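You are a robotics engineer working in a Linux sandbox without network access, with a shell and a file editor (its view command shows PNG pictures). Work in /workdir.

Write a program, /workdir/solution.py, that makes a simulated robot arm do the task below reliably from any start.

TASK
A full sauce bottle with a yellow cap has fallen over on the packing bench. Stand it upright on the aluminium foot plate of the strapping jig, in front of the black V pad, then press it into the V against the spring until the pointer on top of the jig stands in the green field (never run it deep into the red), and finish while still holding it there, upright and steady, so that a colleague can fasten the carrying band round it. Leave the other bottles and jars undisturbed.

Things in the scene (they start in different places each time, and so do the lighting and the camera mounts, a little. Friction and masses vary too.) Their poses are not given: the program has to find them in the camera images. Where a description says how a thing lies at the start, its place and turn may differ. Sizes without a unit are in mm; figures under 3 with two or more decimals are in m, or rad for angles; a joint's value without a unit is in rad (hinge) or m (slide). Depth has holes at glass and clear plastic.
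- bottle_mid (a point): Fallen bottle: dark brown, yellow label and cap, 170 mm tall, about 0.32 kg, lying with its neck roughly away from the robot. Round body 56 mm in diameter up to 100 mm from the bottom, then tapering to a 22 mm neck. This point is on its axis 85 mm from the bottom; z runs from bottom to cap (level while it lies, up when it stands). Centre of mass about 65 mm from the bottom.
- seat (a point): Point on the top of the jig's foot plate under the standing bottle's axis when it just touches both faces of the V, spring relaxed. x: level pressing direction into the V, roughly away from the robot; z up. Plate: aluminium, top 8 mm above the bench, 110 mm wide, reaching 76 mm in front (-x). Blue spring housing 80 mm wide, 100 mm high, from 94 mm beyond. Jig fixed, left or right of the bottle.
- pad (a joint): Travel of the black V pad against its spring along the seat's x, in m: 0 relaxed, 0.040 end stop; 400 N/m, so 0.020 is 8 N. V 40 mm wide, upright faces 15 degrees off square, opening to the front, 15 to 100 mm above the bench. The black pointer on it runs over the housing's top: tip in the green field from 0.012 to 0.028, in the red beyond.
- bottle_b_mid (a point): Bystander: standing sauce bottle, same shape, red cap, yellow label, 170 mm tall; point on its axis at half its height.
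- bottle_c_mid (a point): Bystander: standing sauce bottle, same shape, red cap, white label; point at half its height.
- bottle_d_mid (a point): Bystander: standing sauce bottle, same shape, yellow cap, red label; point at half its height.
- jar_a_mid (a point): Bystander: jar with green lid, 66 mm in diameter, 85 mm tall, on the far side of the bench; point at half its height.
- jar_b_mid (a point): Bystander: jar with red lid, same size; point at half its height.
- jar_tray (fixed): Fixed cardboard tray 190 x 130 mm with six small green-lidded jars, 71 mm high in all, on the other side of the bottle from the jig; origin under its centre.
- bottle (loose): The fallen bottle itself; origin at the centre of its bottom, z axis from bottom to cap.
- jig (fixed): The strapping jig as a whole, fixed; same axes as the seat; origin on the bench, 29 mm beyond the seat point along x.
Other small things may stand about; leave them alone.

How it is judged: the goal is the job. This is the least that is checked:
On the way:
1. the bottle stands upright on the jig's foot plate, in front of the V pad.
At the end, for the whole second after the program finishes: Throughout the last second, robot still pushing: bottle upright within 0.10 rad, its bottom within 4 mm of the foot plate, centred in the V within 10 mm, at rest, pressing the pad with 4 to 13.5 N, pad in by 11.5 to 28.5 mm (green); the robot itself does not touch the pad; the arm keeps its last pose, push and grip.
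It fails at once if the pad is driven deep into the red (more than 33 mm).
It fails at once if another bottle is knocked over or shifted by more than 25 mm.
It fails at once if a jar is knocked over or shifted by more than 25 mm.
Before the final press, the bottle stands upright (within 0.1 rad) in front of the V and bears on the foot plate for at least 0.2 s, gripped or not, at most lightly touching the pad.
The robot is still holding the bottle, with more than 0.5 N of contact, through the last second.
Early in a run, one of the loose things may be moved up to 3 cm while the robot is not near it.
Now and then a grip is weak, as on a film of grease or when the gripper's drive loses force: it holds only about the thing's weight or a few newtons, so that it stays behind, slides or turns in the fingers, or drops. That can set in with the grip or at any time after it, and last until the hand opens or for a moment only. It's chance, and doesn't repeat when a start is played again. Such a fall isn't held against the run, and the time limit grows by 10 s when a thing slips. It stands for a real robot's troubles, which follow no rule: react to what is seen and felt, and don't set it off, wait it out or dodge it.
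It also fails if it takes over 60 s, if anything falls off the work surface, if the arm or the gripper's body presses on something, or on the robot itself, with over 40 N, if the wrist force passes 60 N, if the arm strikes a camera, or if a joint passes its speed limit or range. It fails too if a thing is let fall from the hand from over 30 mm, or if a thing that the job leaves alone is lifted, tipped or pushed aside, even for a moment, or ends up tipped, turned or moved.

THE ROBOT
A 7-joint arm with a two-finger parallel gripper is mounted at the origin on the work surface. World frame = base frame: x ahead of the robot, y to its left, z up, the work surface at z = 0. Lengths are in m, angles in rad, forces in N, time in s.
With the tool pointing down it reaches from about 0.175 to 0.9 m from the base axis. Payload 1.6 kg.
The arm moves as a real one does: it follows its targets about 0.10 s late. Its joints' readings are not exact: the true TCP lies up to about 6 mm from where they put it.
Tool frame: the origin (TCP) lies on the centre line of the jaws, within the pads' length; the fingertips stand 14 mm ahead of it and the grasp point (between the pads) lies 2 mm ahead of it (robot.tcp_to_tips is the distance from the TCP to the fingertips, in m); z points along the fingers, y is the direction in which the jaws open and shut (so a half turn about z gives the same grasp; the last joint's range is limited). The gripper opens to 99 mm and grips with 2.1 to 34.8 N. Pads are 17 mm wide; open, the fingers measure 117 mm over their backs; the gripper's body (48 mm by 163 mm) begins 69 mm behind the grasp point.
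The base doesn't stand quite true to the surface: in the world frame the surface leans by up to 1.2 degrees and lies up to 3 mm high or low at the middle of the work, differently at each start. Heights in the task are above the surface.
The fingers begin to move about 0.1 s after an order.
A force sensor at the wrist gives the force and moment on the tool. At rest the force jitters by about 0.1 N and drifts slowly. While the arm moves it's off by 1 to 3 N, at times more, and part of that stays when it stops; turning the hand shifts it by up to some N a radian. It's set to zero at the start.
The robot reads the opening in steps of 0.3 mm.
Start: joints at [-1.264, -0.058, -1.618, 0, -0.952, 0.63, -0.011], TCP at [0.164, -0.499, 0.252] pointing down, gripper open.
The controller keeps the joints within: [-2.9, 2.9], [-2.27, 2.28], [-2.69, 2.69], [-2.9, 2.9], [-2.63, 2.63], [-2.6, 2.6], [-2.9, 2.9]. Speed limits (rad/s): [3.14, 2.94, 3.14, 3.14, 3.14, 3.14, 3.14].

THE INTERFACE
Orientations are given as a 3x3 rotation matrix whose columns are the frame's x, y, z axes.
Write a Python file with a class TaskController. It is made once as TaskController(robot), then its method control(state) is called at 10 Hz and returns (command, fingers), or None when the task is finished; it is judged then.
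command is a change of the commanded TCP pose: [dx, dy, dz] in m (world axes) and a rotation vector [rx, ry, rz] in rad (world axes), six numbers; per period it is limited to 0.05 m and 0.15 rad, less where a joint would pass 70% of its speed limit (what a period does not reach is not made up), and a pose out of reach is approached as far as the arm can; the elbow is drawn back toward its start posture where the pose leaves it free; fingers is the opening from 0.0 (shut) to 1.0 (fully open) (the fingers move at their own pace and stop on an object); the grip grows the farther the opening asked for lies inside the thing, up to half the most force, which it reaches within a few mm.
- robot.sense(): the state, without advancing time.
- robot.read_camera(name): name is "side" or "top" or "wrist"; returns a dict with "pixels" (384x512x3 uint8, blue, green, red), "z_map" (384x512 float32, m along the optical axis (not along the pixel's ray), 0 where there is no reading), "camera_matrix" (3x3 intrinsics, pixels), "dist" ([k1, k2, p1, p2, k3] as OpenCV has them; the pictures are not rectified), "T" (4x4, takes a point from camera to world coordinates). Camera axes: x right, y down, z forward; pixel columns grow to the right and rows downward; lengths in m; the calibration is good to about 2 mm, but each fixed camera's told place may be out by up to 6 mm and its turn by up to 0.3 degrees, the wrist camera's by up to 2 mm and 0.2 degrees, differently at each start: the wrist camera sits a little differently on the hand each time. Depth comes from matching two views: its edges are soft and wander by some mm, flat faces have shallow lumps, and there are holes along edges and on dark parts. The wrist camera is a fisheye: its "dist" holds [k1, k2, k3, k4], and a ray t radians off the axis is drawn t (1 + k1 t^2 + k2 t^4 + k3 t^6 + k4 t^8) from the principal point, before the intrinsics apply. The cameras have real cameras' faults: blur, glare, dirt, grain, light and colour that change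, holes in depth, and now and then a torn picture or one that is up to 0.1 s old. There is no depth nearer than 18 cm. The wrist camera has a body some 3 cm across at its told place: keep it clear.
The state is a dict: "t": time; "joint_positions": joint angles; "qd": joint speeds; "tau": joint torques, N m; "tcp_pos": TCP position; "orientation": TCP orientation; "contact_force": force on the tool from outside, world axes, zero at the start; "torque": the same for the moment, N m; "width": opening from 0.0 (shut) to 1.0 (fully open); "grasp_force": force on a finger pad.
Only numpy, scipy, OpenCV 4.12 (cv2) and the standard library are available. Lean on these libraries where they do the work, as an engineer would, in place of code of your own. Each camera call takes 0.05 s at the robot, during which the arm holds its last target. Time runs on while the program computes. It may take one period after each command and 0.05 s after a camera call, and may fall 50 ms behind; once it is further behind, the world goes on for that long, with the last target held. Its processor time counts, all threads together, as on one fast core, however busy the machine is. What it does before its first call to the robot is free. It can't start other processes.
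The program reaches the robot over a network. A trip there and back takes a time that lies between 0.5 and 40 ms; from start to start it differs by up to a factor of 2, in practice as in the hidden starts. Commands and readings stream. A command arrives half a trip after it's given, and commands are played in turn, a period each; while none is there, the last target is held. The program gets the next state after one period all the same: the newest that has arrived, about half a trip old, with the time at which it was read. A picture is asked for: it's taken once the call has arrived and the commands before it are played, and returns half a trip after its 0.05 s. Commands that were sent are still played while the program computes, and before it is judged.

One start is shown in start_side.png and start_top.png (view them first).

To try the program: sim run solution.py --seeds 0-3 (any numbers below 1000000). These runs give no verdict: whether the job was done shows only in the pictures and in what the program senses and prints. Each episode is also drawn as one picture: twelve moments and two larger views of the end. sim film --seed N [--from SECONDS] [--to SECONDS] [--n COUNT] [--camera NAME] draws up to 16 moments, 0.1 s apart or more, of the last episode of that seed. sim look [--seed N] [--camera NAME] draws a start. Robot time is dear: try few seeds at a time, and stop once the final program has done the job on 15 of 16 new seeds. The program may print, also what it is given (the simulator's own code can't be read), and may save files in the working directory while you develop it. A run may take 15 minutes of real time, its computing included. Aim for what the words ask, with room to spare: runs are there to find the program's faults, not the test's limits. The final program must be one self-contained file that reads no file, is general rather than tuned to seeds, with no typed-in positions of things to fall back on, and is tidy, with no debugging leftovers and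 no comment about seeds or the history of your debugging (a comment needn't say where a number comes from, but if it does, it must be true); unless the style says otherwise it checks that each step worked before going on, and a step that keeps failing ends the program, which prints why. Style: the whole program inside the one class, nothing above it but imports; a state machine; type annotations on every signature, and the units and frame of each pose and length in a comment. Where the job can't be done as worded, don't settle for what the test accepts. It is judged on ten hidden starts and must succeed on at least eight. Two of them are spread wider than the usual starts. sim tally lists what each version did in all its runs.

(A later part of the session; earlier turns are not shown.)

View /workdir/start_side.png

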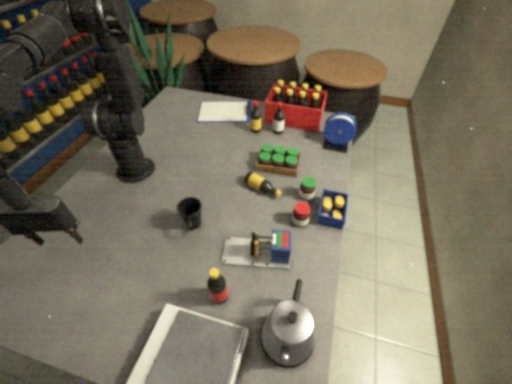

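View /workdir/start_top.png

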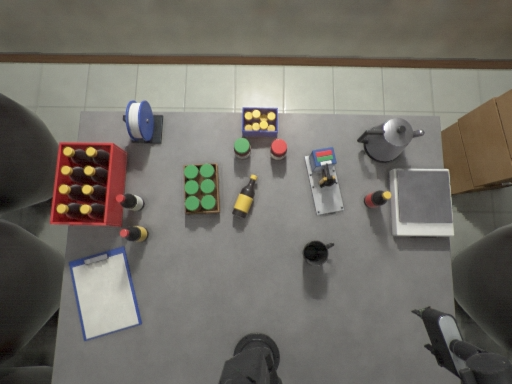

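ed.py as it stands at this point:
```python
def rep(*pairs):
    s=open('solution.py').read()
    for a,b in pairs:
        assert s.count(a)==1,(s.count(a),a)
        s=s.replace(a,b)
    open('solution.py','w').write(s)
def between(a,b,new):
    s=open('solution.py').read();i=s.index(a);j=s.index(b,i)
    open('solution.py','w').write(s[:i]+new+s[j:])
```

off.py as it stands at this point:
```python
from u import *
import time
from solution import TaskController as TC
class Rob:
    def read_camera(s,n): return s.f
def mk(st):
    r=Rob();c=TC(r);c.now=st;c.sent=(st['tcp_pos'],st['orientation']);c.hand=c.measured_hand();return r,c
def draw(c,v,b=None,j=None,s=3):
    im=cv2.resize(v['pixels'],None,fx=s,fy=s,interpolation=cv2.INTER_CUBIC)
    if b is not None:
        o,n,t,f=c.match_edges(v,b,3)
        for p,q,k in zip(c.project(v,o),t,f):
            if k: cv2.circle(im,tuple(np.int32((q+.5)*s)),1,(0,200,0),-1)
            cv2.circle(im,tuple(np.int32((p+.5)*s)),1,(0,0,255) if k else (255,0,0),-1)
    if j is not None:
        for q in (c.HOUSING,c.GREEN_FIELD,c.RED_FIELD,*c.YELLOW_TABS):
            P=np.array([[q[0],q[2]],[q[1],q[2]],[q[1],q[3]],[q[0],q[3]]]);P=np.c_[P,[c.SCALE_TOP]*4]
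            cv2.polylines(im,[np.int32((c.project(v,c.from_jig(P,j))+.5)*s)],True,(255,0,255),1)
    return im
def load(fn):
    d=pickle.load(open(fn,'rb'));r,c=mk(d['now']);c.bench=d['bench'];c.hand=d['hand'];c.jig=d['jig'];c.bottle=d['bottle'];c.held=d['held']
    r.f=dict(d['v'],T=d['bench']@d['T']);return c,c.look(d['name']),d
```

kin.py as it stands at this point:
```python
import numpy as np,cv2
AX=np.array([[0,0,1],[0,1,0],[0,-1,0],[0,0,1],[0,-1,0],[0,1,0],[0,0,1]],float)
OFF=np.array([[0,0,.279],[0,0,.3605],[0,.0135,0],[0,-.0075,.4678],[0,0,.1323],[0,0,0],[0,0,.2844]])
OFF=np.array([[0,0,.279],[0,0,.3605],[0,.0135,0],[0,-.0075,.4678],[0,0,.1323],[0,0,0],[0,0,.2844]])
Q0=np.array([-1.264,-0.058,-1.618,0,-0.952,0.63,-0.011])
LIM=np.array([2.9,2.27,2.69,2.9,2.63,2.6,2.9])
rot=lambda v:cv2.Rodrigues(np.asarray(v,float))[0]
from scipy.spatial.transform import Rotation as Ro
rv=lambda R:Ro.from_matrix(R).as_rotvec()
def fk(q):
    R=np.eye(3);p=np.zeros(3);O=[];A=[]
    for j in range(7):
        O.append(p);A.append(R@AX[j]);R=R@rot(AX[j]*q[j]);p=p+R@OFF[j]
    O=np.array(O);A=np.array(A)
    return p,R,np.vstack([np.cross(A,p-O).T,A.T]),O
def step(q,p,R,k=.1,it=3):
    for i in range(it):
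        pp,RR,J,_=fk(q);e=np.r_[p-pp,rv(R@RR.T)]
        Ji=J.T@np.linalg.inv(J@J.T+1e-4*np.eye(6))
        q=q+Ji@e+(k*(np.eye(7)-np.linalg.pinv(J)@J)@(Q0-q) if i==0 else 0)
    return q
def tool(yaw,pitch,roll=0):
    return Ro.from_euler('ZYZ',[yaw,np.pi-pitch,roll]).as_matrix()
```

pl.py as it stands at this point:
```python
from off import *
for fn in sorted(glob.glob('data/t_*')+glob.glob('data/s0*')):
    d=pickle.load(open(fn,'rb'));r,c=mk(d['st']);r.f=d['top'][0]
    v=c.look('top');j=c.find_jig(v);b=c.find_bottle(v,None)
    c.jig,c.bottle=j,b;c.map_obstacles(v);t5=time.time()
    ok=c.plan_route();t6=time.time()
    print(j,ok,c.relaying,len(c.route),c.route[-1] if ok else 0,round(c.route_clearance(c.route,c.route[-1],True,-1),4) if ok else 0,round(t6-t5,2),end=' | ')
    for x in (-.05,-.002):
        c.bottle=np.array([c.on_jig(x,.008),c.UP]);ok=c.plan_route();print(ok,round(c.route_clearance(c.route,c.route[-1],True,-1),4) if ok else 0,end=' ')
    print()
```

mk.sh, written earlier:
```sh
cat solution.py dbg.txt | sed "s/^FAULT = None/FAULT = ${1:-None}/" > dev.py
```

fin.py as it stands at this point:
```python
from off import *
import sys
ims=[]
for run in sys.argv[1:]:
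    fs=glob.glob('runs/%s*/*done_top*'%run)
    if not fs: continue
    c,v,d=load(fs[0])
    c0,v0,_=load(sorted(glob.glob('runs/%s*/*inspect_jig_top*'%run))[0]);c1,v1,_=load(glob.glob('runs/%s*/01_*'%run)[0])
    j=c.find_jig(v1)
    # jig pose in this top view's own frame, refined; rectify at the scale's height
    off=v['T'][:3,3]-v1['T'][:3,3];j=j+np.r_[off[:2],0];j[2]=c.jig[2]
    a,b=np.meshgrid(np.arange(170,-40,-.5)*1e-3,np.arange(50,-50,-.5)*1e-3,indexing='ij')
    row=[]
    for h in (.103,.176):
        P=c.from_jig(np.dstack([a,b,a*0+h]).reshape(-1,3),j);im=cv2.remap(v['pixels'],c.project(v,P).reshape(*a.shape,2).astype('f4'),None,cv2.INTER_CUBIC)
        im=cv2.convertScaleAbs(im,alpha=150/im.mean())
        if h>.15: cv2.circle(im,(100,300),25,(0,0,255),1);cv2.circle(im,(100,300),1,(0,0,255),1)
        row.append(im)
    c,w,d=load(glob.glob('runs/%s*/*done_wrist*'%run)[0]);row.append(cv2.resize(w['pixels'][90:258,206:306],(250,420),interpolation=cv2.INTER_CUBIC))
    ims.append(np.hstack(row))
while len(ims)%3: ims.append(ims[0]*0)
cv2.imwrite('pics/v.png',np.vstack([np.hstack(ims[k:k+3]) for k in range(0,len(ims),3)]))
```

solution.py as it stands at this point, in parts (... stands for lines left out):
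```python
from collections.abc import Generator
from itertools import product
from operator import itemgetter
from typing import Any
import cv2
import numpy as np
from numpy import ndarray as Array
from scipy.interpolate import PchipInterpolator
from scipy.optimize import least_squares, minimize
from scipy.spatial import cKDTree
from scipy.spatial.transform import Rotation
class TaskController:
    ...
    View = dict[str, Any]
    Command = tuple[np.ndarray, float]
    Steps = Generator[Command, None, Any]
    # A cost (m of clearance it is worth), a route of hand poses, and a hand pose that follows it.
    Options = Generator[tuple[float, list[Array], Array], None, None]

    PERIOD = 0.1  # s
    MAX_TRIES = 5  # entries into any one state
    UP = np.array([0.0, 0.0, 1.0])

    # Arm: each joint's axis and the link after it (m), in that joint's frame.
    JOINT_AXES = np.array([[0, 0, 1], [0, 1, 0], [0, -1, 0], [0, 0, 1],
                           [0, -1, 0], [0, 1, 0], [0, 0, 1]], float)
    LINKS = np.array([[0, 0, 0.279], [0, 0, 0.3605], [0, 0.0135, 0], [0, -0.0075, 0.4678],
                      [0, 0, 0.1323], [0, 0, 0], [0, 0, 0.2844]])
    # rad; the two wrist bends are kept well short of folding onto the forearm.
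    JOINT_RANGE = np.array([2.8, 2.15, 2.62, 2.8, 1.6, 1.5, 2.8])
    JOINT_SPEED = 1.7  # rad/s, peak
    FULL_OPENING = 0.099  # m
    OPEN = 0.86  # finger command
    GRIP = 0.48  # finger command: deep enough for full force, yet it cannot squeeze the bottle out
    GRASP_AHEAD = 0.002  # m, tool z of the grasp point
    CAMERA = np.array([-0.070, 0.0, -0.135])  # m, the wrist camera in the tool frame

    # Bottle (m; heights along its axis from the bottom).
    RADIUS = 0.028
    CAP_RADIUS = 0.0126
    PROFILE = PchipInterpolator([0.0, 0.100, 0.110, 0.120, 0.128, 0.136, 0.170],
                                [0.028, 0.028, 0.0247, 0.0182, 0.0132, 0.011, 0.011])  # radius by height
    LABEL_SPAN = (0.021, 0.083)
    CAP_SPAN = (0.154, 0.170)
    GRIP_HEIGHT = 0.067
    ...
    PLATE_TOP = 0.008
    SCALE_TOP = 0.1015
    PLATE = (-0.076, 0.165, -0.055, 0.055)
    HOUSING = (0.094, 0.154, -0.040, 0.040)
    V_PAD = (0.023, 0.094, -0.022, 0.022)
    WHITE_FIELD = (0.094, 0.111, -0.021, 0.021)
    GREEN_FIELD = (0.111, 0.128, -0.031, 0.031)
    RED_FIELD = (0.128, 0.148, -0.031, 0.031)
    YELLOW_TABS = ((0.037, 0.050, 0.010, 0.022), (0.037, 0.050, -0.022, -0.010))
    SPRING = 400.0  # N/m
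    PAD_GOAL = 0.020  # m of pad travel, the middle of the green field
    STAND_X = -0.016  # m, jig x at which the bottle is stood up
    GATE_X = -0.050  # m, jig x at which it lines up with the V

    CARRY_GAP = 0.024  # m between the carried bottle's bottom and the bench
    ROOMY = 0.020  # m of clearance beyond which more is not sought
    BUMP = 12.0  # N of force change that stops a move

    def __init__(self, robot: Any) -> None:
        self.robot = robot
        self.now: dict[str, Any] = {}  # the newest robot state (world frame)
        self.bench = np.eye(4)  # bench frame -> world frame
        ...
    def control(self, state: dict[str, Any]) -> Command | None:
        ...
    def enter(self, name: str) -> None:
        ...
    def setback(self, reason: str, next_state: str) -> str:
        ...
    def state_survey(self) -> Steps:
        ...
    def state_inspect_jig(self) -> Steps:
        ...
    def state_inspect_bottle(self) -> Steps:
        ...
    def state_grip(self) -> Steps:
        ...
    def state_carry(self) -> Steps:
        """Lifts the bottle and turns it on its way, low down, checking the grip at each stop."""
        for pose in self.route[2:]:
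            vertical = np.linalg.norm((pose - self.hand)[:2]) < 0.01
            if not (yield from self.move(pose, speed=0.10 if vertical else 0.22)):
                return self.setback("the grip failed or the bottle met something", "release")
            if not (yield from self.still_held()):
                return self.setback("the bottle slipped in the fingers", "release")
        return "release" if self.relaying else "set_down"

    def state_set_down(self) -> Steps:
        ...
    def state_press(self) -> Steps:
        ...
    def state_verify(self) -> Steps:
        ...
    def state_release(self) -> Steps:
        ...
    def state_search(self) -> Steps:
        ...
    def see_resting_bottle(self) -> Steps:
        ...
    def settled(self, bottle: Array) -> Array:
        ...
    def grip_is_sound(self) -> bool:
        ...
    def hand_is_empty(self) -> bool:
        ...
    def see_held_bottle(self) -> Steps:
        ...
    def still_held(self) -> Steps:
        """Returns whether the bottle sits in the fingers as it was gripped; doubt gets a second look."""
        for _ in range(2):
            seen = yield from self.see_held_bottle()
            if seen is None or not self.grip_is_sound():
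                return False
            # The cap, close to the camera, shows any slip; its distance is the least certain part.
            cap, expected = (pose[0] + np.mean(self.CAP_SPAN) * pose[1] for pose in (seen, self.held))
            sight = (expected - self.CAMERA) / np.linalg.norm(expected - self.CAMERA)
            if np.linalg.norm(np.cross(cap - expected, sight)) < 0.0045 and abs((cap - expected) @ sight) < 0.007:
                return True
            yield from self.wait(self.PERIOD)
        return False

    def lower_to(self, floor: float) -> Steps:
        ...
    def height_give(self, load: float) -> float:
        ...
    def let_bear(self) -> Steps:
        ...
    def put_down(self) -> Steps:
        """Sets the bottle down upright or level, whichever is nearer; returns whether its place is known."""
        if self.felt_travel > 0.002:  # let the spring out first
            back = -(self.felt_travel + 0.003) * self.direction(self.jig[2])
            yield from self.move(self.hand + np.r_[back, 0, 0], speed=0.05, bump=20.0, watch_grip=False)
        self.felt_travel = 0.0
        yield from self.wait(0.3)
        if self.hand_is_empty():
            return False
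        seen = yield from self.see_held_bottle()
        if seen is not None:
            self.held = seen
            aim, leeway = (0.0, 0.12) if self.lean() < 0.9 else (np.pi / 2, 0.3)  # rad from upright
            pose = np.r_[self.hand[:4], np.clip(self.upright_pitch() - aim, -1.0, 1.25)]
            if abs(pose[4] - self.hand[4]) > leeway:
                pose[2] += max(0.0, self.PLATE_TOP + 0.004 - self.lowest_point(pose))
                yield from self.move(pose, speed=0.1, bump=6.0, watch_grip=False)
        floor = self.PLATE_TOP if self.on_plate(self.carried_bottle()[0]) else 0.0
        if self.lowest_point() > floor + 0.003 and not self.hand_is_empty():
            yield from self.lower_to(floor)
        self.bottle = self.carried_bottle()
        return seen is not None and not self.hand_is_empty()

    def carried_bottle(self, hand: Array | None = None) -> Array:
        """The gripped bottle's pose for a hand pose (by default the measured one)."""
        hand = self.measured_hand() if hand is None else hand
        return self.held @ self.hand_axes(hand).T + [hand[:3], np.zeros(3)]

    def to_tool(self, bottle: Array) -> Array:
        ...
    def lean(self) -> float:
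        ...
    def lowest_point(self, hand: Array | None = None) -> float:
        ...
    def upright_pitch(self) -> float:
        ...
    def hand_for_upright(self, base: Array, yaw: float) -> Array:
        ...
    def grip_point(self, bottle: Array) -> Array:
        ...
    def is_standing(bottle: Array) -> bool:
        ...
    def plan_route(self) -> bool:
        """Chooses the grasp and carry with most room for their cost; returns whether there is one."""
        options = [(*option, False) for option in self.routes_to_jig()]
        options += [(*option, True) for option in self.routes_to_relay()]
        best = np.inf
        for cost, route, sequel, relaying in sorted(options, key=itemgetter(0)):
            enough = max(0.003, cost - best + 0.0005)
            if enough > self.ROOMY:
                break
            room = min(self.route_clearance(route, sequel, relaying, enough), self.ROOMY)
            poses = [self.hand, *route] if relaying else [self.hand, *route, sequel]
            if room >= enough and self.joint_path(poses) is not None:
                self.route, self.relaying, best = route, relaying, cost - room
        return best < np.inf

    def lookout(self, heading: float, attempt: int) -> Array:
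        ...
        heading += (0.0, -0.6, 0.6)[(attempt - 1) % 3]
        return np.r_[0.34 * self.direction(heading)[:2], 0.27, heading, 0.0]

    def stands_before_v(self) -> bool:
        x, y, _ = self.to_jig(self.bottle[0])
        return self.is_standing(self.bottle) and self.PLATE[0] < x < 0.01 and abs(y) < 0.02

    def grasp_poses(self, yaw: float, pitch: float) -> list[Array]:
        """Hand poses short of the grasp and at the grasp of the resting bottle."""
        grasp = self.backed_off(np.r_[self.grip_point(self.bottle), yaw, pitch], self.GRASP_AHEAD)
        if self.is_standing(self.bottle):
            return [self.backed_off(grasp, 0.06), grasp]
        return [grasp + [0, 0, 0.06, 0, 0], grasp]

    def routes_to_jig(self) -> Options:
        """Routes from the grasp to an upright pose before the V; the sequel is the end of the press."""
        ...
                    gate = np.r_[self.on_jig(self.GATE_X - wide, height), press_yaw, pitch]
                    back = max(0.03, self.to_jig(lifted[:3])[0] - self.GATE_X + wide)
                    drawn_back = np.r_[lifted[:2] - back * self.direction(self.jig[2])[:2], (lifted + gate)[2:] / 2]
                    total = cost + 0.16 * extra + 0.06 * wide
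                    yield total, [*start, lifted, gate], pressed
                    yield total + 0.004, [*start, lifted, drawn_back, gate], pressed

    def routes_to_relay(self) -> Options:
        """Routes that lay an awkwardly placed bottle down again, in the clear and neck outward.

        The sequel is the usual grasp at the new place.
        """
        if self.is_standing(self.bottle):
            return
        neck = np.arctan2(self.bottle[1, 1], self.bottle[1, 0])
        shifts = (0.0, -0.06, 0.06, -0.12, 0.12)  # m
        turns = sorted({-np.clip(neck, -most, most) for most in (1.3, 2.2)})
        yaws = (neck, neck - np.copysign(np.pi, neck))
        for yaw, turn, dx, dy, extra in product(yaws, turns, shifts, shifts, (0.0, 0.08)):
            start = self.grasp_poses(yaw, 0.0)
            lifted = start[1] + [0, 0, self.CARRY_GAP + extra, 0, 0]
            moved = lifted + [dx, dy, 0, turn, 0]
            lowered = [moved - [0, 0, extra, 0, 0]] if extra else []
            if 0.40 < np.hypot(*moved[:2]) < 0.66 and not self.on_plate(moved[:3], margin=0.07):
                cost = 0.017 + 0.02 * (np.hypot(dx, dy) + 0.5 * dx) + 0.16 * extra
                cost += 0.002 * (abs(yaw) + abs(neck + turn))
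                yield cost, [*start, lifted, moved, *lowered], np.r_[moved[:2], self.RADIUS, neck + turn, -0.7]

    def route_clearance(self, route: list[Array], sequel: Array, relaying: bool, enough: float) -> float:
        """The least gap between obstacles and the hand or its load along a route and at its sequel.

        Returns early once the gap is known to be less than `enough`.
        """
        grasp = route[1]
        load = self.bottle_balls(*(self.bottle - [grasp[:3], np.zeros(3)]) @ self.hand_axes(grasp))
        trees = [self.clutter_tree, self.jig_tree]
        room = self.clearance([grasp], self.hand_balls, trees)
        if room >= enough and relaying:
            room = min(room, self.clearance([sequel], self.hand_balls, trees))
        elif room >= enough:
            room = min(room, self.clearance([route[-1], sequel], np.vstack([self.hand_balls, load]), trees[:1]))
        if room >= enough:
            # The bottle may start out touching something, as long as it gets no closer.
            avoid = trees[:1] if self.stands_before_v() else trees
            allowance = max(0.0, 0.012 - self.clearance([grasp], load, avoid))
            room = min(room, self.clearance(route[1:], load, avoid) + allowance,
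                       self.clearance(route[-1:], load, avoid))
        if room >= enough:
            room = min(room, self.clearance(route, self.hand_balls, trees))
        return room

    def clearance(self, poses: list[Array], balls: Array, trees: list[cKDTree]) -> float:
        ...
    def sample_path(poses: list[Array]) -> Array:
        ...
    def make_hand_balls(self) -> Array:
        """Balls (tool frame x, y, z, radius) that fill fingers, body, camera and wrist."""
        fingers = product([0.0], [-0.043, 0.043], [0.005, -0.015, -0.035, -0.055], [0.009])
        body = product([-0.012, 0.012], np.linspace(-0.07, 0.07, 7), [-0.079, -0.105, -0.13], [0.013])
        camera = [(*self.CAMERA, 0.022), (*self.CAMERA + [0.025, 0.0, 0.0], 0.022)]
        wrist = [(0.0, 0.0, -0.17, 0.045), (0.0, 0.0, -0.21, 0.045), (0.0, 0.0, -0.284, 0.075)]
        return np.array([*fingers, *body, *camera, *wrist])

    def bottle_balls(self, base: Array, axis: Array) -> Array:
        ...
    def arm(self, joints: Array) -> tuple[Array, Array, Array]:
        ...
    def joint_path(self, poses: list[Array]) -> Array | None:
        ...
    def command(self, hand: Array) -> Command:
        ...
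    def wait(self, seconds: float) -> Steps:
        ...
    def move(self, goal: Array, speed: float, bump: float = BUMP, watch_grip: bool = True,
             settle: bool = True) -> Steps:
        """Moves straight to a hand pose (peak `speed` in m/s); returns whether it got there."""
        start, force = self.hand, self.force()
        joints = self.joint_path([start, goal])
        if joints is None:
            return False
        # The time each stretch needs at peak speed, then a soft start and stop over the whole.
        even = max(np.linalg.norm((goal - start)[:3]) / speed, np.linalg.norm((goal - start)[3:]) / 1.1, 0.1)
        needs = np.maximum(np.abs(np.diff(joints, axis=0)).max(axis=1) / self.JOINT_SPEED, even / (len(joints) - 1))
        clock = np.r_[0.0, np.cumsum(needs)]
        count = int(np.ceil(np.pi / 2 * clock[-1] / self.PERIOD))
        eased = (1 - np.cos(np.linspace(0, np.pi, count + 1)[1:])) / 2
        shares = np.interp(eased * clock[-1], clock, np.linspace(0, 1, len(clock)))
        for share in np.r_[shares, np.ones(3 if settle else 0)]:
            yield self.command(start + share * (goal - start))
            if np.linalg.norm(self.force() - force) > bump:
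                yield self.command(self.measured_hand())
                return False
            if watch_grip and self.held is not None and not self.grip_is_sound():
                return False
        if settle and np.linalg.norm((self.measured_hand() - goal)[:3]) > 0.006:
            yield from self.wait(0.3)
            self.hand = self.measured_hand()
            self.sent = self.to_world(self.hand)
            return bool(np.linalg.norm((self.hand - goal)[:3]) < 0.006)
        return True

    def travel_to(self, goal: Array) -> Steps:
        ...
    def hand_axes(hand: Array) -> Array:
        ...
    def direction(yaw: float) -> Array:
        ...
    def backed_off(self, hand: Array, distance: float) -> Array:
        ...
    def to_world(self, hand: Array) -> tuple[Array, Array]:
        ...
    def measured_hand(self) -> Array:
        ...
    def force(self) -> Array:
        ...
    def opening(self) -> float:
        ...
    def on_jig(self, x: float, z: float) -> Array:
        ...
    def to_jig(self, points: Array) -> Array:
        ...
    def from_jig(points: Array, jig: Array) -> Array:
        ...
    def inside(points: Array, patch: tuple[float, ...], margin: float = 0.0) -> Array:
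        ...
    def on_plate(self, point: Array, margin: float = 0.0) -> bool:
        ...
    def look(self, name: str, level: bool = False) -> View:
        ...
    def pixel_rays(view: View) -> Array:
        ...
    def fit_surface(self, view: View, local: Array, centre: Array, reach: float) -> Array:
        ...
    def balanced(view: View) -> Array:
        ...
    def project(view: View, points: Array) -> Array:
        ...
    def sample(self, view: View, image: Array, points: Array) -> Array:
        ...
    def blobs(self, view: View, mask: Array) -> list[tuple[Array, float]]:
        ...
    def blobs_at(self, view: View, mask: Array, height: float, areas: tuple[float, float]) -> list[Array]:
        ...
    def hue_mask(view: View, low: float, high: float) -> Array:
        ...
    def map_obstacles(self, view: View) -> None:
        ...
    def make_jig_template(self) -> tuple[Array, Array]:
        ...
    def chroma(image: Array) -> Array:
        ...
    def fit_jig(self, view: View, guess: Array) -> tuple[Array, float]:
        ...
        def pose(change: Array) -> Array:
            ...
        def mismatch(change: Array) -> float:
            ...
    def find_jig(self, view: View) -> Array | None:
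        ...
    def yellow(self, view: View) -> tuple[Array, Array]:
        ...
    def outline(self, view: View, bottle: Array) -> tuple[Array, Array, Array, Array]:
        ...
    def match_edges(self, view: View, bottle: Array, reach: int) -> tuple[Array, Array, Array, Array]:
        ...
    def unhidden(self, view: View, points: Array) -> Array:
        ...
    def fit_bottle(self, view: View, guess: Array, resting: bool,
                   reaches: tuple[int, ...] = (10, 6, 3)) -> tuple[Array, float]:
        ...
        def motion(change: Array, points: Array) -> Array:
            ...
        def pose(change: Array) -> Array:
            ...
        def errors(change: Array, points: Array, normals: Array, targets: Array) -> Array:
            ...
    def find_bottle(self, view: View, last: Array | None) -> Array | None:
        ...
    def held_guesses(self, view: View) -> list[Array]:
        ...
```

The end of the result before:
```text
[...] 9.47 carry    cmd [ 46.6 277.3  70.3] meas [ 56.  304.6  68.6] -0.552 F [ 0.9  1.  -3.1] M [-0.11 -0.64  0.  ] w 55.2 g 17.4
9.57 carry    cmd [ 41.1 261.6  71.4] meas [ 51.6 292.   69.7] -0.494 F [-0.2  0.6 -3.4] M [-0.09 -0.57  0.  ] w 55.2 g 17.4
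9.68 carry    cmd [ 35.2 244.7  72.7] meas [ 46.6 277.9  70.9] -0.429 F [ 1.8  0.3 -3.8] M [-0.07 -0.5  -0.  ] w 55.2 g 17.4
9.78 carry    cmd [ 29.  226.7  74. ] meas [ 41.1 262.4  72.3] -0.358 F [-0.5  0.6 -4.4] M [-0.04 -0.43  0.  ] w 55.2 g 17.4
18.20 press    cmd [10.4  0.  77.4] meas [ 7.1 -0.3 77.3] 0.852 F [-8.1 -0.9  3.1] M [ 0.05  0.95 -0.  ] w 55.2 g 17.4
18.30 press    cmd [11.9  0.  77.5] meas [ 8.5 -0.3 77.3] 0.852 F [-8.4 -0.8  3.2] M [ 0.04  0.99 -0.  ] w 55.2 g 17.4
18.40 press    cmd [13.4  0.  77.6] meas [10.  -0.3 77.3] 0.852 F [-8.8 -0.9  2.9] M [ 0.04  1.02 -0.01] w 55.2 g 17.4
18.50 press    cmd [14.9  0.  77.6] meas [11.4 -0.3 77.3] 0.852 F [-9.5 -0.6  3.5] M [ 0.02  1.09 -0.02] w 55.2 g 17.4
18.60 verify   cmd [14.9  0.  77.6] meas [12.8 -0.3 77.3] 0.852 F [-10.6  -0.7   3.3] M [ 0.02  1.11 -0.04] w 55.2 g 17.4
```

```bash
cd /workdir; export OMP_NUM_THREADS=1 OPENBLAS_NUM_THREADS=1; python3 - <<'E'
from ed import *
between('    def routes_to_relay','    def route_clearance','''    def routes_to_relay(self) -> Options:
        """Routes that lay an awkwardly placed bottle down again, in the clear and neck outward.

        Any grasp on its body will do for that.  The sequel is the usual grasp at the new place.
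        """
        if self.is_standing(self.bottle):
            return
        neck = np.arctan2(self.bottle[1, 1], self.bottle[1, 0])
        grasps = []
        for yaw, pitch, slide in product((neck, neck - np.copysign(np.pi, neck)),
                                         (0.0, -0.35, 0.35, -0.7, 0.7), (0.0, -0.015, 0.015, -0.028)):
            start = self.grasp_poses(yaw, pitch, slide)
            cost = 0.002 * (abs(yaw) + abs(pitch)) + 0.2 * abs(slide)
            room = min(self.clearance(start, self.hand_balls, [self.clutter_tree, self.jig_tree]), self.ROOMY)
            if room > self.TIGHT and abs(yaw) < 2.5:
                grasps.append((cost - room, cost, start))
        turns = sorted({-np.clip(neck, -most, most) for most in (1.3, 2.2)})
        shifts = (0.0, -0.07, 0.07, -0.14, 0.14)  # m
        for _, grasp_cost, start in sorted(grasps, key=itemgetter(0))[:3]:
            for turn, dx, dy, extra in product(turns, shifts, shifts, (0.0, 0.09)):
                lifted = start[1] + [0, 0, self.CARRY_GAP + extra, 0, 0]
                moved = lifted + [dx, dy, 0, turn, 0]
                if not 0.40 < np.hypot(*moved[:2]) < 0.66 or self.on_plate(moved[:3], margin=0.07):
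                    continue
                cost = 0.017 + grasp_cost + 0.02 * (np.hypot(dx, dy) + 0.5 * dx) + 0.1 * extra
                cost += 0.003 * abs(neck + turn)
                sequel = np.r_[moved[:2], self.RADIUS, neck + turn, -0.7]
                if extra:
                    yield cost, [*start, lifted, moved, moved - [0, 0, extra, 0, 0]], sequel
                else:
                    yield cost, [*start, lifted, moved], sequel
                    yield cost + 0.002, [*start, lifted, lifted + [dx, dy, 0, 0, 0], moved], sequel

''')
between('        seen = yield from self.see_held_bottle()\n        if seen is not None:\n            self.held','        floor = self.PLATE_TOP if','''        seen = None
        for _ in range(2):
            if self.hand_is_empty():
                return False
            seen = yield from self.see_held_bottle()
            if seen is None:
                break
            self.held = seen
            pose = self.righted()
            if pose is None:
                break
            for goal in (np.r_[self.hand[:2], pose[2], self.hand[3:]], pose):
                yield from self.move(goal, speed=0.1, watch_grip=False)
''')
rep(
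('''        yield from self.wait(0.3)
        if self.hand_is_empty():
            return False
        seen = None''','''        yield from self.wait(0.3)
        seen = None'''),
('''    def carried_bottle(''','''    def righted(self) -> Array | None:
        """A hand pose from which the gripped bottle can be lowered to a stable rest; None if it already can."""
        upright = self.lean() < 0.9
        aim, leeway = (0.0, 0.12) if upright else (np.pi / 2, 0.3)  # rad from upright
        pose = np.r_[self.hand[:4], np.clip(self.upright_pitch() - aim, -1.0, 1.25)]
        base = self.carried_bottle(pose)[0]
        over_edge = self.on_plate(base, self.RADIUS) and not self.on_plate(base, -0.012)
        if upright and over_edge and self.to_jig(base)[0] < 0.0:
            pose[:2] += (self.on_jig(self.GATE_X, 0.0) - base)[:2]
        elif abs(pose[4] - self.hand[4]) < leeway:
            return None
        pose[2] += max(0.0, self.PLATE_TOP + 0.006 - min(self.lowest_point(), self.lowest_point(pose)))
        return pose

    def carried_bottle('''),
('''    def grasp_poses(self, yaw: float, pitch: float) -> list[Array]:
        """Hand poses short of the grasp and at the grasp of the resting bottle."""
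        grasp = self.backed_off(np.r_[self.grip_point(self.bottle), yaw, pitch], self.GRASP_AHEAD)
''','''    def grasp_poses(self, yaw: float, pitch: float, slide: float = 0.0) -> list[Array]:
        """Hand poses short of and at a grasp `slide` (m) toward the cap from the bottle's grip point."""
        point = self.grip_point(self.bottle) + slide * self.bottle[1]
        grasp = self.backed_off(np.r_[point, yaw, pitch], self.GRASP_AHEAD)
'''),
('OPEN = 0.86','OPEN = 0.74'),('[-0.043, 0.043]','[-0.037, 0.037]'),
('max(0.003, cost - best','max(self.TIGHT, cost - best'),
('''    ROOMY = 0.020''','''    TIGHT = 0.003  # m, the least clearance that is accepted
    ROOMY = 0.020'''),
('if not (yield from self.still_held()):\n                return self.setback("the bottle slipped in the fingers"','if not self.relaying and not (yield from self.still_held()):\n                return self.setback("the bottle slipped in the fingers"'),
('MAX_TRIES = 5','MAX_TRIES = 7'),
)
E
cat > cov.py <<'E'
from off import *
import kin
rng=np.random.default_rng(0)
for run in ('19152276','19284704'):
    c,v,d=load(sorted(glob.glob('runs/%s*/*inspect_bottle_wrist*'%run))[-1]);b=c.find_bottle(v,c.grip_point(c.bottle))
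    c0,v0,d0=load(glob.glob('runs/%s*/*inspect_jig_top*'%run)[0]);v0['points']+=np.float32(d0['T'][:3,3]-v0['T'][:3,3]);c0.map_obstacles(v0)
    c.clutter_tree,c.jig_tree=c0.clutter_tree,c0.jig_tree;c.bottle=b;t=time.time()
    print(c.to_jig(c.grip_point(b)),b[1],c.plan_route(),c.relaying,np.array(c.route),time.time()-t)
res=[]
for fn in sorted(glob.glob('data/t_*')):
    d=pickle.load(open(fn,'rb'));r,c=mk(d['st']);r.f=d['top'][0]
    v=c.look('top');c.jig=c.find_jig(v);c.bottle=b0=c.find_bottle(v,None);c.map_obstacles(v);k=0;st=dict(d['st'])
    while k<8:
        g=c.grip_point(b0)+rng.uniform()*(c.on_jig(-.05,.028)-c.grip_point(b0))+np.r_[rng.normal(0,.04,2),0];a=c.direction(rng.uniform(-np.pi,np.pi));g[2]=.028
        c.bottle=np.array([g-.067*a,a]);B=c.bottle_balls(*c.bottle)
        if min((t.query(B[:,:3])[0]-B[:,3]).min() for t in(c.clutter_tree,c.jig_tree))<-.002 or any(c.on_plate(p,.02) for p in B[:4,:3]): continue
        k+=1;hd=np.arctan2(g[1],g[0]);h=np.r_[g[:2]-.03*c.direction(hd)[:2],.145,hd,0]
        c.now=st;c.hand=c.measured_hand();c.now=dict(st,joint_positions=c.joint_path([c.hand,h])[-1]);c.hand=h
        t=time.time();ok=c.plan_route();res.append((ok,ok and c.relaying,time.time()-t))
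        if not ok: print('fail',c.to_jig(g),np.arctan2(a[1],a[0]).round(2),g)
res=np.array(res,float);print(len(res),res.mean(0),res.max(0))
E
python3 cov.py; python3 pl.py
```

```text
[0.0174 0.0742 0.0276] [ 0.9917 -0.1281 -0.    ] True True [[ 0.5851 -0.1727  0.0895 -0.1284  0.35  ]
 [ 0.5851 -0.1727  0.0295 -0.1284  0.35  ]
 [ 0.5851 -0.1727  0.0535 -0.1284  0.35  ]
 [ 0.5151 -0.1027  0.0535  0.      0.35  ]] 0.17102694511413574
[-0.1726  0.049   0.0279] [-0.8437  0.5368 -0.    ] True False [[ 0.4429 -0.1581  0.0897  2.575  -0.4708]
 [ 0.4429 -0.1581  0.0297  2.575  -0.4708]
 [ 0.4429 -0.1581  0.0657  2.575  -0.4708]
 [ 0.5615 -0.2182  0.091  -0.0877  1.1   ]] 0.3014414310455322
88 [1.     0.125  0.4214] [1.     1.     4.4049]
[ 0.541   0.2775 -0.2591] True False 4 [ 0.4927  0.2903  0.091  -0.2591  0.72  ] inf 0.21 | True inf True 0.0194 
[ 0.6021 -0.3326  0.0465] True False 4 [ 0.5521 -0.3349  0.091   0.0465  0.85  ] inf 0.12 | True inf True 0.0194 
[ 0.6188  0.2676 -0.2104] True False 4 [ 0.5699  0.278   0.091  -0.2104  1.1   ] inf 0.23 | True inf True 0.0194 
[ 0.6067 -0.2941  0.2291] True False 4 [ 0.558  -0.3054  0.131   0.2291  0.85  ] inf 0.35 | True 0.0157 True 0.0157 
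[ 0.6172  0.1667 -0.2099] True False 4 [ 0.5683  0.1771  0.091  -0.2099  0.85  ] inf 0.13 | True inf True 0.0194 
[ 0.535  -0.2383 -0.1314] True False 4 [ 0.4854 -0.2318  0.091  -0.1314  0.85  ] inf 0.13 | True inf True 0.0194 
[ 0.6172 -0.3059 -0.1076] True False 4 [ 0.5675 -0.3006  0.091  -0.1076  1.1   ] 0.012 0.24 | True inf True 0.0174 
[ 0.6255  0.2245 -0.0612] True False 4 [ 0.5756  0.2276  0.091  -0.0612  0.85  ] inf 0.13 | True inf True 0.0194 
[0.5608 0.1717 0.1401] True False 4 [0.5113 0.1647 0.091  0.1401 0.85  ] inf 0.13 | True inf True 0.0194 
[ 0.6524 -0.2383  0.1314] True False 4 [ 0.6028 -0.2449  0.091   0.1314  0.85  ] inf 0.13 | True inf True 0.0194 
[ 0.641   0.2516 -0.1814] True False 4 [ 0.5918  0.2606  0.091  -0.1814  1.1   ] 0.0151 0.24 | True inf True 0.0194 
[ 0.624   0.2016 -0.2372] True False 4 [ 0.5754  0.2133  0.091  -0.2372  1.1   ] 0.017 0.32 | True inf True 0.0194
```

```bash
cd /workdir; i=0; for f in "('carry',2.0,4,0.65,0)" "('carry',1.3,999,0.563,1)" "('press',1.6,999,0.561,1)" "('carry',2.7,3,0.65,0)"; do i=$((i+1)); sh mk.sh "$f"; cp dev.py dev$i.py; echo "== $f"; sim run dev$i.py --seeds $((12+i)) > o$i.txt; grep -v -e fitjig -e printed -e ' jig \[' o$i.txt; done
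```

```text
== ('carry',2.0,4,0.65,0)
seed 13: ran (40.16 s, 0.59 s of it while the program computed)
  peaks (forces smoothed over 0.04 s; joint_speed as a share of its limit): {'wrist_N': 9.82, 'joint_speed': 0.45}
    /workdir/runs/19535340_953
    [2.4 inspect_bottle] [3.9 grip]    route 4 [ 0.5369 -0.2407  0.091  -0.1335  0.85  ] room 1.0000 False w 0.0552 gf 17.4 bottle [ 0.5626 -0.0311  0.027   0.8241 -0.5664 -0.    ]
    [7.3 carry]    held (array([-0.0019,  0.0001,  0.0023]), array([ 0.0012, -0.0001, -0.0014]))
    FAULT 9.3583
    9.6 s: the grip failed or the bottle met something
    [9.6 release]    held (array([ 0.0159, -0.0024,  0.0163]), array([ 0.1182, -0.0034, -0.1143]))
    [13.4 inspect_bottle] [15.0 grip]    route 4 [ 0.5376 -0.1009  0.0534  0.      0.35  ] room 0.0153 True w 0.0552 gf 17.4 bottle [ 0.5426 -0.1528  0.0276  0.9666 -0.2562 -0.    ]
    [17.7 carry] [19.4 release]    held (array([ 0.0005, -0.0002,  0.0018]), array([-0.0041, -0.0042, -0.0114]))
    [23.7 inspect_bottle] [24.7 grip]    route 4 [ 0.5369 -0.2407  0.091  -0.1335  0.85  ] room 1.0000 False w 0.0552 gf 17.4 bottle [ 0.473  -0.1015  0.0274  0.9999 -0.0019 -0.    ]
    [27.9 carry]    held (array([-0.0024, -0.0004,  0.0011]), array([ 0.0014,  0.0021, -0.0016]))
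       held (array([-0.0019,  0.0001, -0.0002]), array([-0.0067, -0.0017,  0.0077]))
    [31.8 set_down]    held (array([-0.0007, -0.0002, -0.0025]), array([-0.0179,  0.0014,  0.021 ]))
    [35.8 press]    base [0.0163 0.0002 0.004 ] dF [-8.2844  1.593   1.2006] q [-0.6603 -0.0259 -2.2393  1.2069 -0.4532 -0.0384 -1.5453]
    [38.1 verify]    held (array([-0.0014,  0.0001,  0.0005]), array([-0.0115,  0.0005,  0.0133]))
    Holding the bottle in the V with 8.5 N, 17 mm beyond the seat.
       base [0.0172 0.0002 0.004 ] dF [-8.2977  2.2221  1.1856] q [-0.6592 -0.0235 -2.237   1.2069 -0.453  -0.0391 -1.5445]
    [38.7 done] 
seed 13 drawn, picture: /workdir/pics/film_36_13.png
1 run
== ('carry',1.3,999,0.563,1)
seed 14: ran (48.14 s, 1.16 s of it while the program computed)
  peaks (forces smoothed over 0.04 s; joint_speed as a share of its limit): {'wrist_N': 4.16, 'joint_speed': 0.4}
    /workdir/runs/19582942_962
    [2.7 inspect_bottle] [4.7 grip]    route 4 [ 0.5459 -0.2638  0.091   0.1664  0.98  ] room 0.0159 False w 0.0552 gf 17.4 bottle [ 0.5592  0.0918  0.0281  0.9973 -0.0737 -0.    ]
    [7.8 carry]    held (array([-0.    ,  0.0003, -0.0012]), array([-0.0021,  0.0002,  0.0031]))
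    FAULT 9.1167
    9.3 s: the grip failed or the bottle met something
    [9.3 release]    held (array([-0.0256,  0.003 ,  0.031 ]), array([-0.1002, -0.0264,  0.1931]))
    [11.1 inspect_bottle] [12.3 grip]    route 4 [ 0.5459 -0.2638  0.091   0.1664  1.1   ] room 0.0084 False w 0.0559 gf 0.0 bottle [ 0.5629  0.0565  0.0281  0.9963 -0.0857  0.    ]
    [15.2 carry] 15.3 s: the grip failed or the bottle met something
    [15.3 release]    held (array([-0.0007,  0.0007,  0.0011]), array([-0.0057, -0.0078,  0.0114]))
    [17.0 inspect_bottle] [18.2 grip]    route 4 [ 0.5459 -0.2638  0.091   0.1664  1.1   ] room 0.0082 False w 0.0559 gf 0.0 bottle [ 0.5626  0.0561  0.0281  0.9965 -0.0836 -0.    ]
    [21.2 carry] 21.3 s: the grip failed or the bottle met something
    [21.3 release]    held (array([-0.0006,  0.0007,  0.0012]), array([-0.0076, -0.0047,  0.0153]))
    [22.9 inspect_bottle] [24.2 grip]    route 4 [ 0.5459 -0.2638  0.091   0.1664  1.1   ] room 0.0083 False w 0.0559 gf 0.0 bottle [ 0.5625  0.0561  0.0282  0.9964 -0.0848 -0.    ]
    [27.1 carry] 27.2 s: the grip failed or the bottle met something
    [27.2 release]    held (array([-0.0009,  0.001 ,  0.001 ]), array([-0.0067, -0.0067,  0.0136]))
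    [28.9 inspect_bottle] [30.1 grip]    route 4 [ 0.5459 -0.2638  0.091   0.1664  1.1   ] room 0.0084 False w 0.0559 gf 0.0 bottle [ 0.5628  0.0561  0.0282  0.9965 -0.0838 -0.    ]
    [33.1 carry] 33.2 s: the grip failed or the bottle met something
    [33.2 release]    held (array([-0.0007,  0.0005,  0.0009]), array([-0.0071, -0.0031,  0.0143]))
    [34.9 inspect_bottle] [36.2 grip]    route 4 [ 0.5459 -0.2638  0.091   0.1664  1.1   ] room 0.0082 False w 0.0559 gf 0.0 bottle [ 0.5629  0.0562  0.0281  0.9963 -0.0859  0.    ]
    [39.1 carry] 39.2 s: the grip failed or the bottle met something
    [39.2 release]    held (array([-0.0004,  0.0006,  0.0009]), array([-0.009 , -0.0049,  0.0182]))
    [40.9 inspect_bottle] [42.1 grip]    route 4 [ 0.5459 -0.2638  0.091   0.1664  1.1   ] room 0.0081 False w 0.0559 gf 0.0 bottle [ 0.5625  0.0562  0.028   0.9963 -0.0854 -0.    ]
    [45.1 carry] 45.2 s: the grip failed or the bottle met something
    [45.2 release]    held (array([-0.0009,  0.0007,  0.001 ]), array([-0.0068, -0.0051,  0.0136]))
    [46.8 inspect_bottle] Giving up: the grip failed or the bottle met something.
seed 14 drawn, picture: /workdir/pics/film_37_14.png
1 run
== ('press',1.6,999,0.561,1)
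seed 15: ran (53.42 s, 0.66 s of it while the program computed)
  peaks (forces smoothed over 0.04 s; joint_speed as a share of its limit): {'wrist_N': 6.88, 'joint_speed': 0.5}
    /workdir/runs/19637250_453
    [3.7 inspect_bottle] [5.2 grip]    route 4 [ 0.5248  0.2151  0.091  -0.2381  0.85  ] room 1.0000 False w 0.0552 gf 17.4 bottle [ 0.4637  0.0318  0.028   0.9989 -0.046  -0.    ]
    [8.4 carry]    held (array([-0.0011,  0.0024,  0.001 ]), array([-0.0027, -0.0062,  0.0031]))
       held (array([-0.0005,  0.0021, -0.0018]), array([-0.0155, -0.0001,  0.0182]))
    [12.3 set_down]    held (array([ 0.0007,  0.0023, -0.0034]), array([-0.0274, -0.0024,  0.0327]))
    [16.5 press] FAULT 18.1333
    18.3 s: the grip gave way during the press
    [18.3 release]    held (array([ 0.0012,  0.002 , -0.0027]), array([ 0.083 , -0.0026, -0.0843]))
    [20.0 inspect_bottle] [20.9 grip]    route 4 [ 0.5578  0.2071  0.0854 -0.2381  0.85  ] room 0.0189 False w 0.0555 gf 17.4 bottle [0.571  0.2063 0.0071 0.     0.     1.    ]
    [23.4 carry] 23.6 s: the grip failed or the bottle met something
    [23.6 release]    held (array([0.0085, 0.0022, 0.0036]), array([-0.0116, -0.0002,  0.0135]))
    [25.3 inspect_bottle] [26.1 grip]    route 4 [ 0.5578  0.2071  0.0868 -0.2381  0.85  ] room 0.0179 False w 0.0555 gf 17.4 bottle [0.5712 0.2096 0.0085 0.     0.     1.    ]
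    [28.6 carry] 28.7 s: the grip failed or the bottle met something
    [28.7 release]    held (array([ 0.0071,  0.0016, -0.0006]), array([-0.026 ,  0.0038,  0.0309]))
    [30.4 inspect_bottle] [31.1 grip]    route 4 [ 0.5578  0.2071  0.0869 -0.2381  0.85  ] room 0.0174 False w 0.0555 gf 17.4 bottle [0.5712 0.2128 0.0086 0.     0.     1.    ]
    [33.7 carry] 33.8 s: the grip failed or the bottle met something
    [33.8 release]    held (array([0.0073, 0.0017, 0.0002]), array([-0.0326,  0.0022,  0.0392]))
    [35.5 inspect_bottle] [36.3 grip]    route 4 [ 0.5578  0.2071  0.0875 -0.2381  0.85  ] room 0.0175 False w 0.0555 gf 17.4 bottle [0.5711 0.2159 0.0092 0.     0.     1.    ]
    [38.8 carry] 38.9 s: the grip failed or the bottle met something
    [38.9 release]    held (array([0.0071, 0.0015, 0.0008]), array([-0.0225,  0.0059,  0.0266]))
    [40.6 inspect_bottle] [41.3 grip]    route 4 [ 0.5578  0.2071  0.0878 -0.2381  0.85  ] room 1.0000 False w 0.0555 gf 17.4 bottle [0.5727 0.2186 0.0095 0.     0.     1.    ]
    [44.2 carry] 44.4 s: the grip failed or the bottle met something
    [44.4 release]    held (array([0.0116, 0.0016, 0.0036]), array([-0.0223,  0.0103,  0.0264]))
    [46.1 inspect_bottle] [47.3 grip]    route 4 [ 0.5578  0.2071  0.0868 -0.2381  0.85  ] room 1.0000 False w 0.0555 gf 17.4 bottle [0.5738 0.2217 0.0085 0.     0.     1.    ]
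    [50.2 carry] 50.4 s: the grip failed or the bottle met something
    [50.4 release]    held (array([0.011 , 0.0014, 0.0035]), array([-0.0199,  0.0115,  0.0236]))
    [52.1 inspect_bottle] Giving up: the grip failed or the bottle met something.
seed 15 drawn, picture: /workdir/pics/film_38_15.png
1 run
== ('carry',2.7,3,0.65,0)
seed 16: ran (54.0 s, 0.5 s of it while the program computed)
  peaks (forces smoothed over 0.04 s; joint_speed as a share of its limit): {'wrist_N': 36.15, 'joint_speed': 0.49}
    /workdir/runs/19703697_478
    [2.4 inspect_bottle] [3.9 grip]    route 4 [ 0.5614 -0.2183  0.091  -0.0865  0.85  ] room 1.0000 False w 0.0552 gf 17.4 bottle [ 0.497  -0.0012  0.0281  0.8188 -0.5739 -0.    ]
    [7.3 carry]    held (array([-0.0026,  0.001 ,  0.0008]), array([ 0.011 , -0.0034, -0.0123]))
    FAULT 10.0417
    10.2 s: the grip failed or the bottle met something
    [10.2 release]    held (array([ 0.0041, -0.0016,  0.007 ]), array([ 0.3045, -0.0033, -0.2353]))
       held (array([ 0.0001, -0.0003,  0.0004]), array([ 0.0028, -0.0003, -0.0014]))
    [14.8 inspect_bottle] 16.2 s: the bottle is not where it was expected
    [17.8 inspect_bottle] [18.9 grip] 20.5 s: the hand touched something on its way to the grasp
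    [21.6 inspect_bottle] [22.5 grip]    route 4 [ 0.4545 -0.0278  0.0537 -2.7331  0.    ] room 0.0018 True w 0.0552 gf 17.4 bottle [ 0.4872 -0.1861  0.0277 -0.8642  0.5032  0.    ]
    [25.1 carry] [29.3 release]    held None
    [36.9 inspect_bottle] [38.5 grip]    route 4 [ 0.5614 -0.2183  0.091  -0.0865  0.85  ] room 1.0000 False w 0.0552 gf 17.4 bottle [ 0.4169 -0.0433  0.0279  0.9154  0.4026 -0.    ]
    [42.0 carry]    held (array([-0.0016,  0.0011,  0.0011]), array([ 0.0099, -0.0022, -0.0111]))
       held (array([-0.    ,  0.0009, -0.0017]), array([-0.0104,  0.0031,  0.0121]))
    [45.8 set_down]    held (array([ 0.0002,  0.0012, -0.0007]), array([-0.0106,  0.0001,  0.0123]))
    [49.6 press]    base [0.0166 0.0001 0.0053] dF [-7.5876  1.2836  2.4702] q [-0.5956 -0.0041 -2.2114  1.2118 -0.4418 -0.0459 -1.543 ]
    [52.0 verify]    held (array([ 0.0004,  0.0013, -0.0024]), array([-0.0181,  0.0007,  0.0212]))
    Holding the bottle in the V with 7.7 N, 18 mm beyond the seat.
       base [0.0183 0.0001 0.0054] dF [-7.5596  1.8098  2.9734] q [-0.5937  0.0002 -2.207   1.2115 -0.4414 -0.0468 -1.5412]
    [52.5 done] 
seed 16 drawn, picture: /workdir/pics/film_39_16.png
1 run
```

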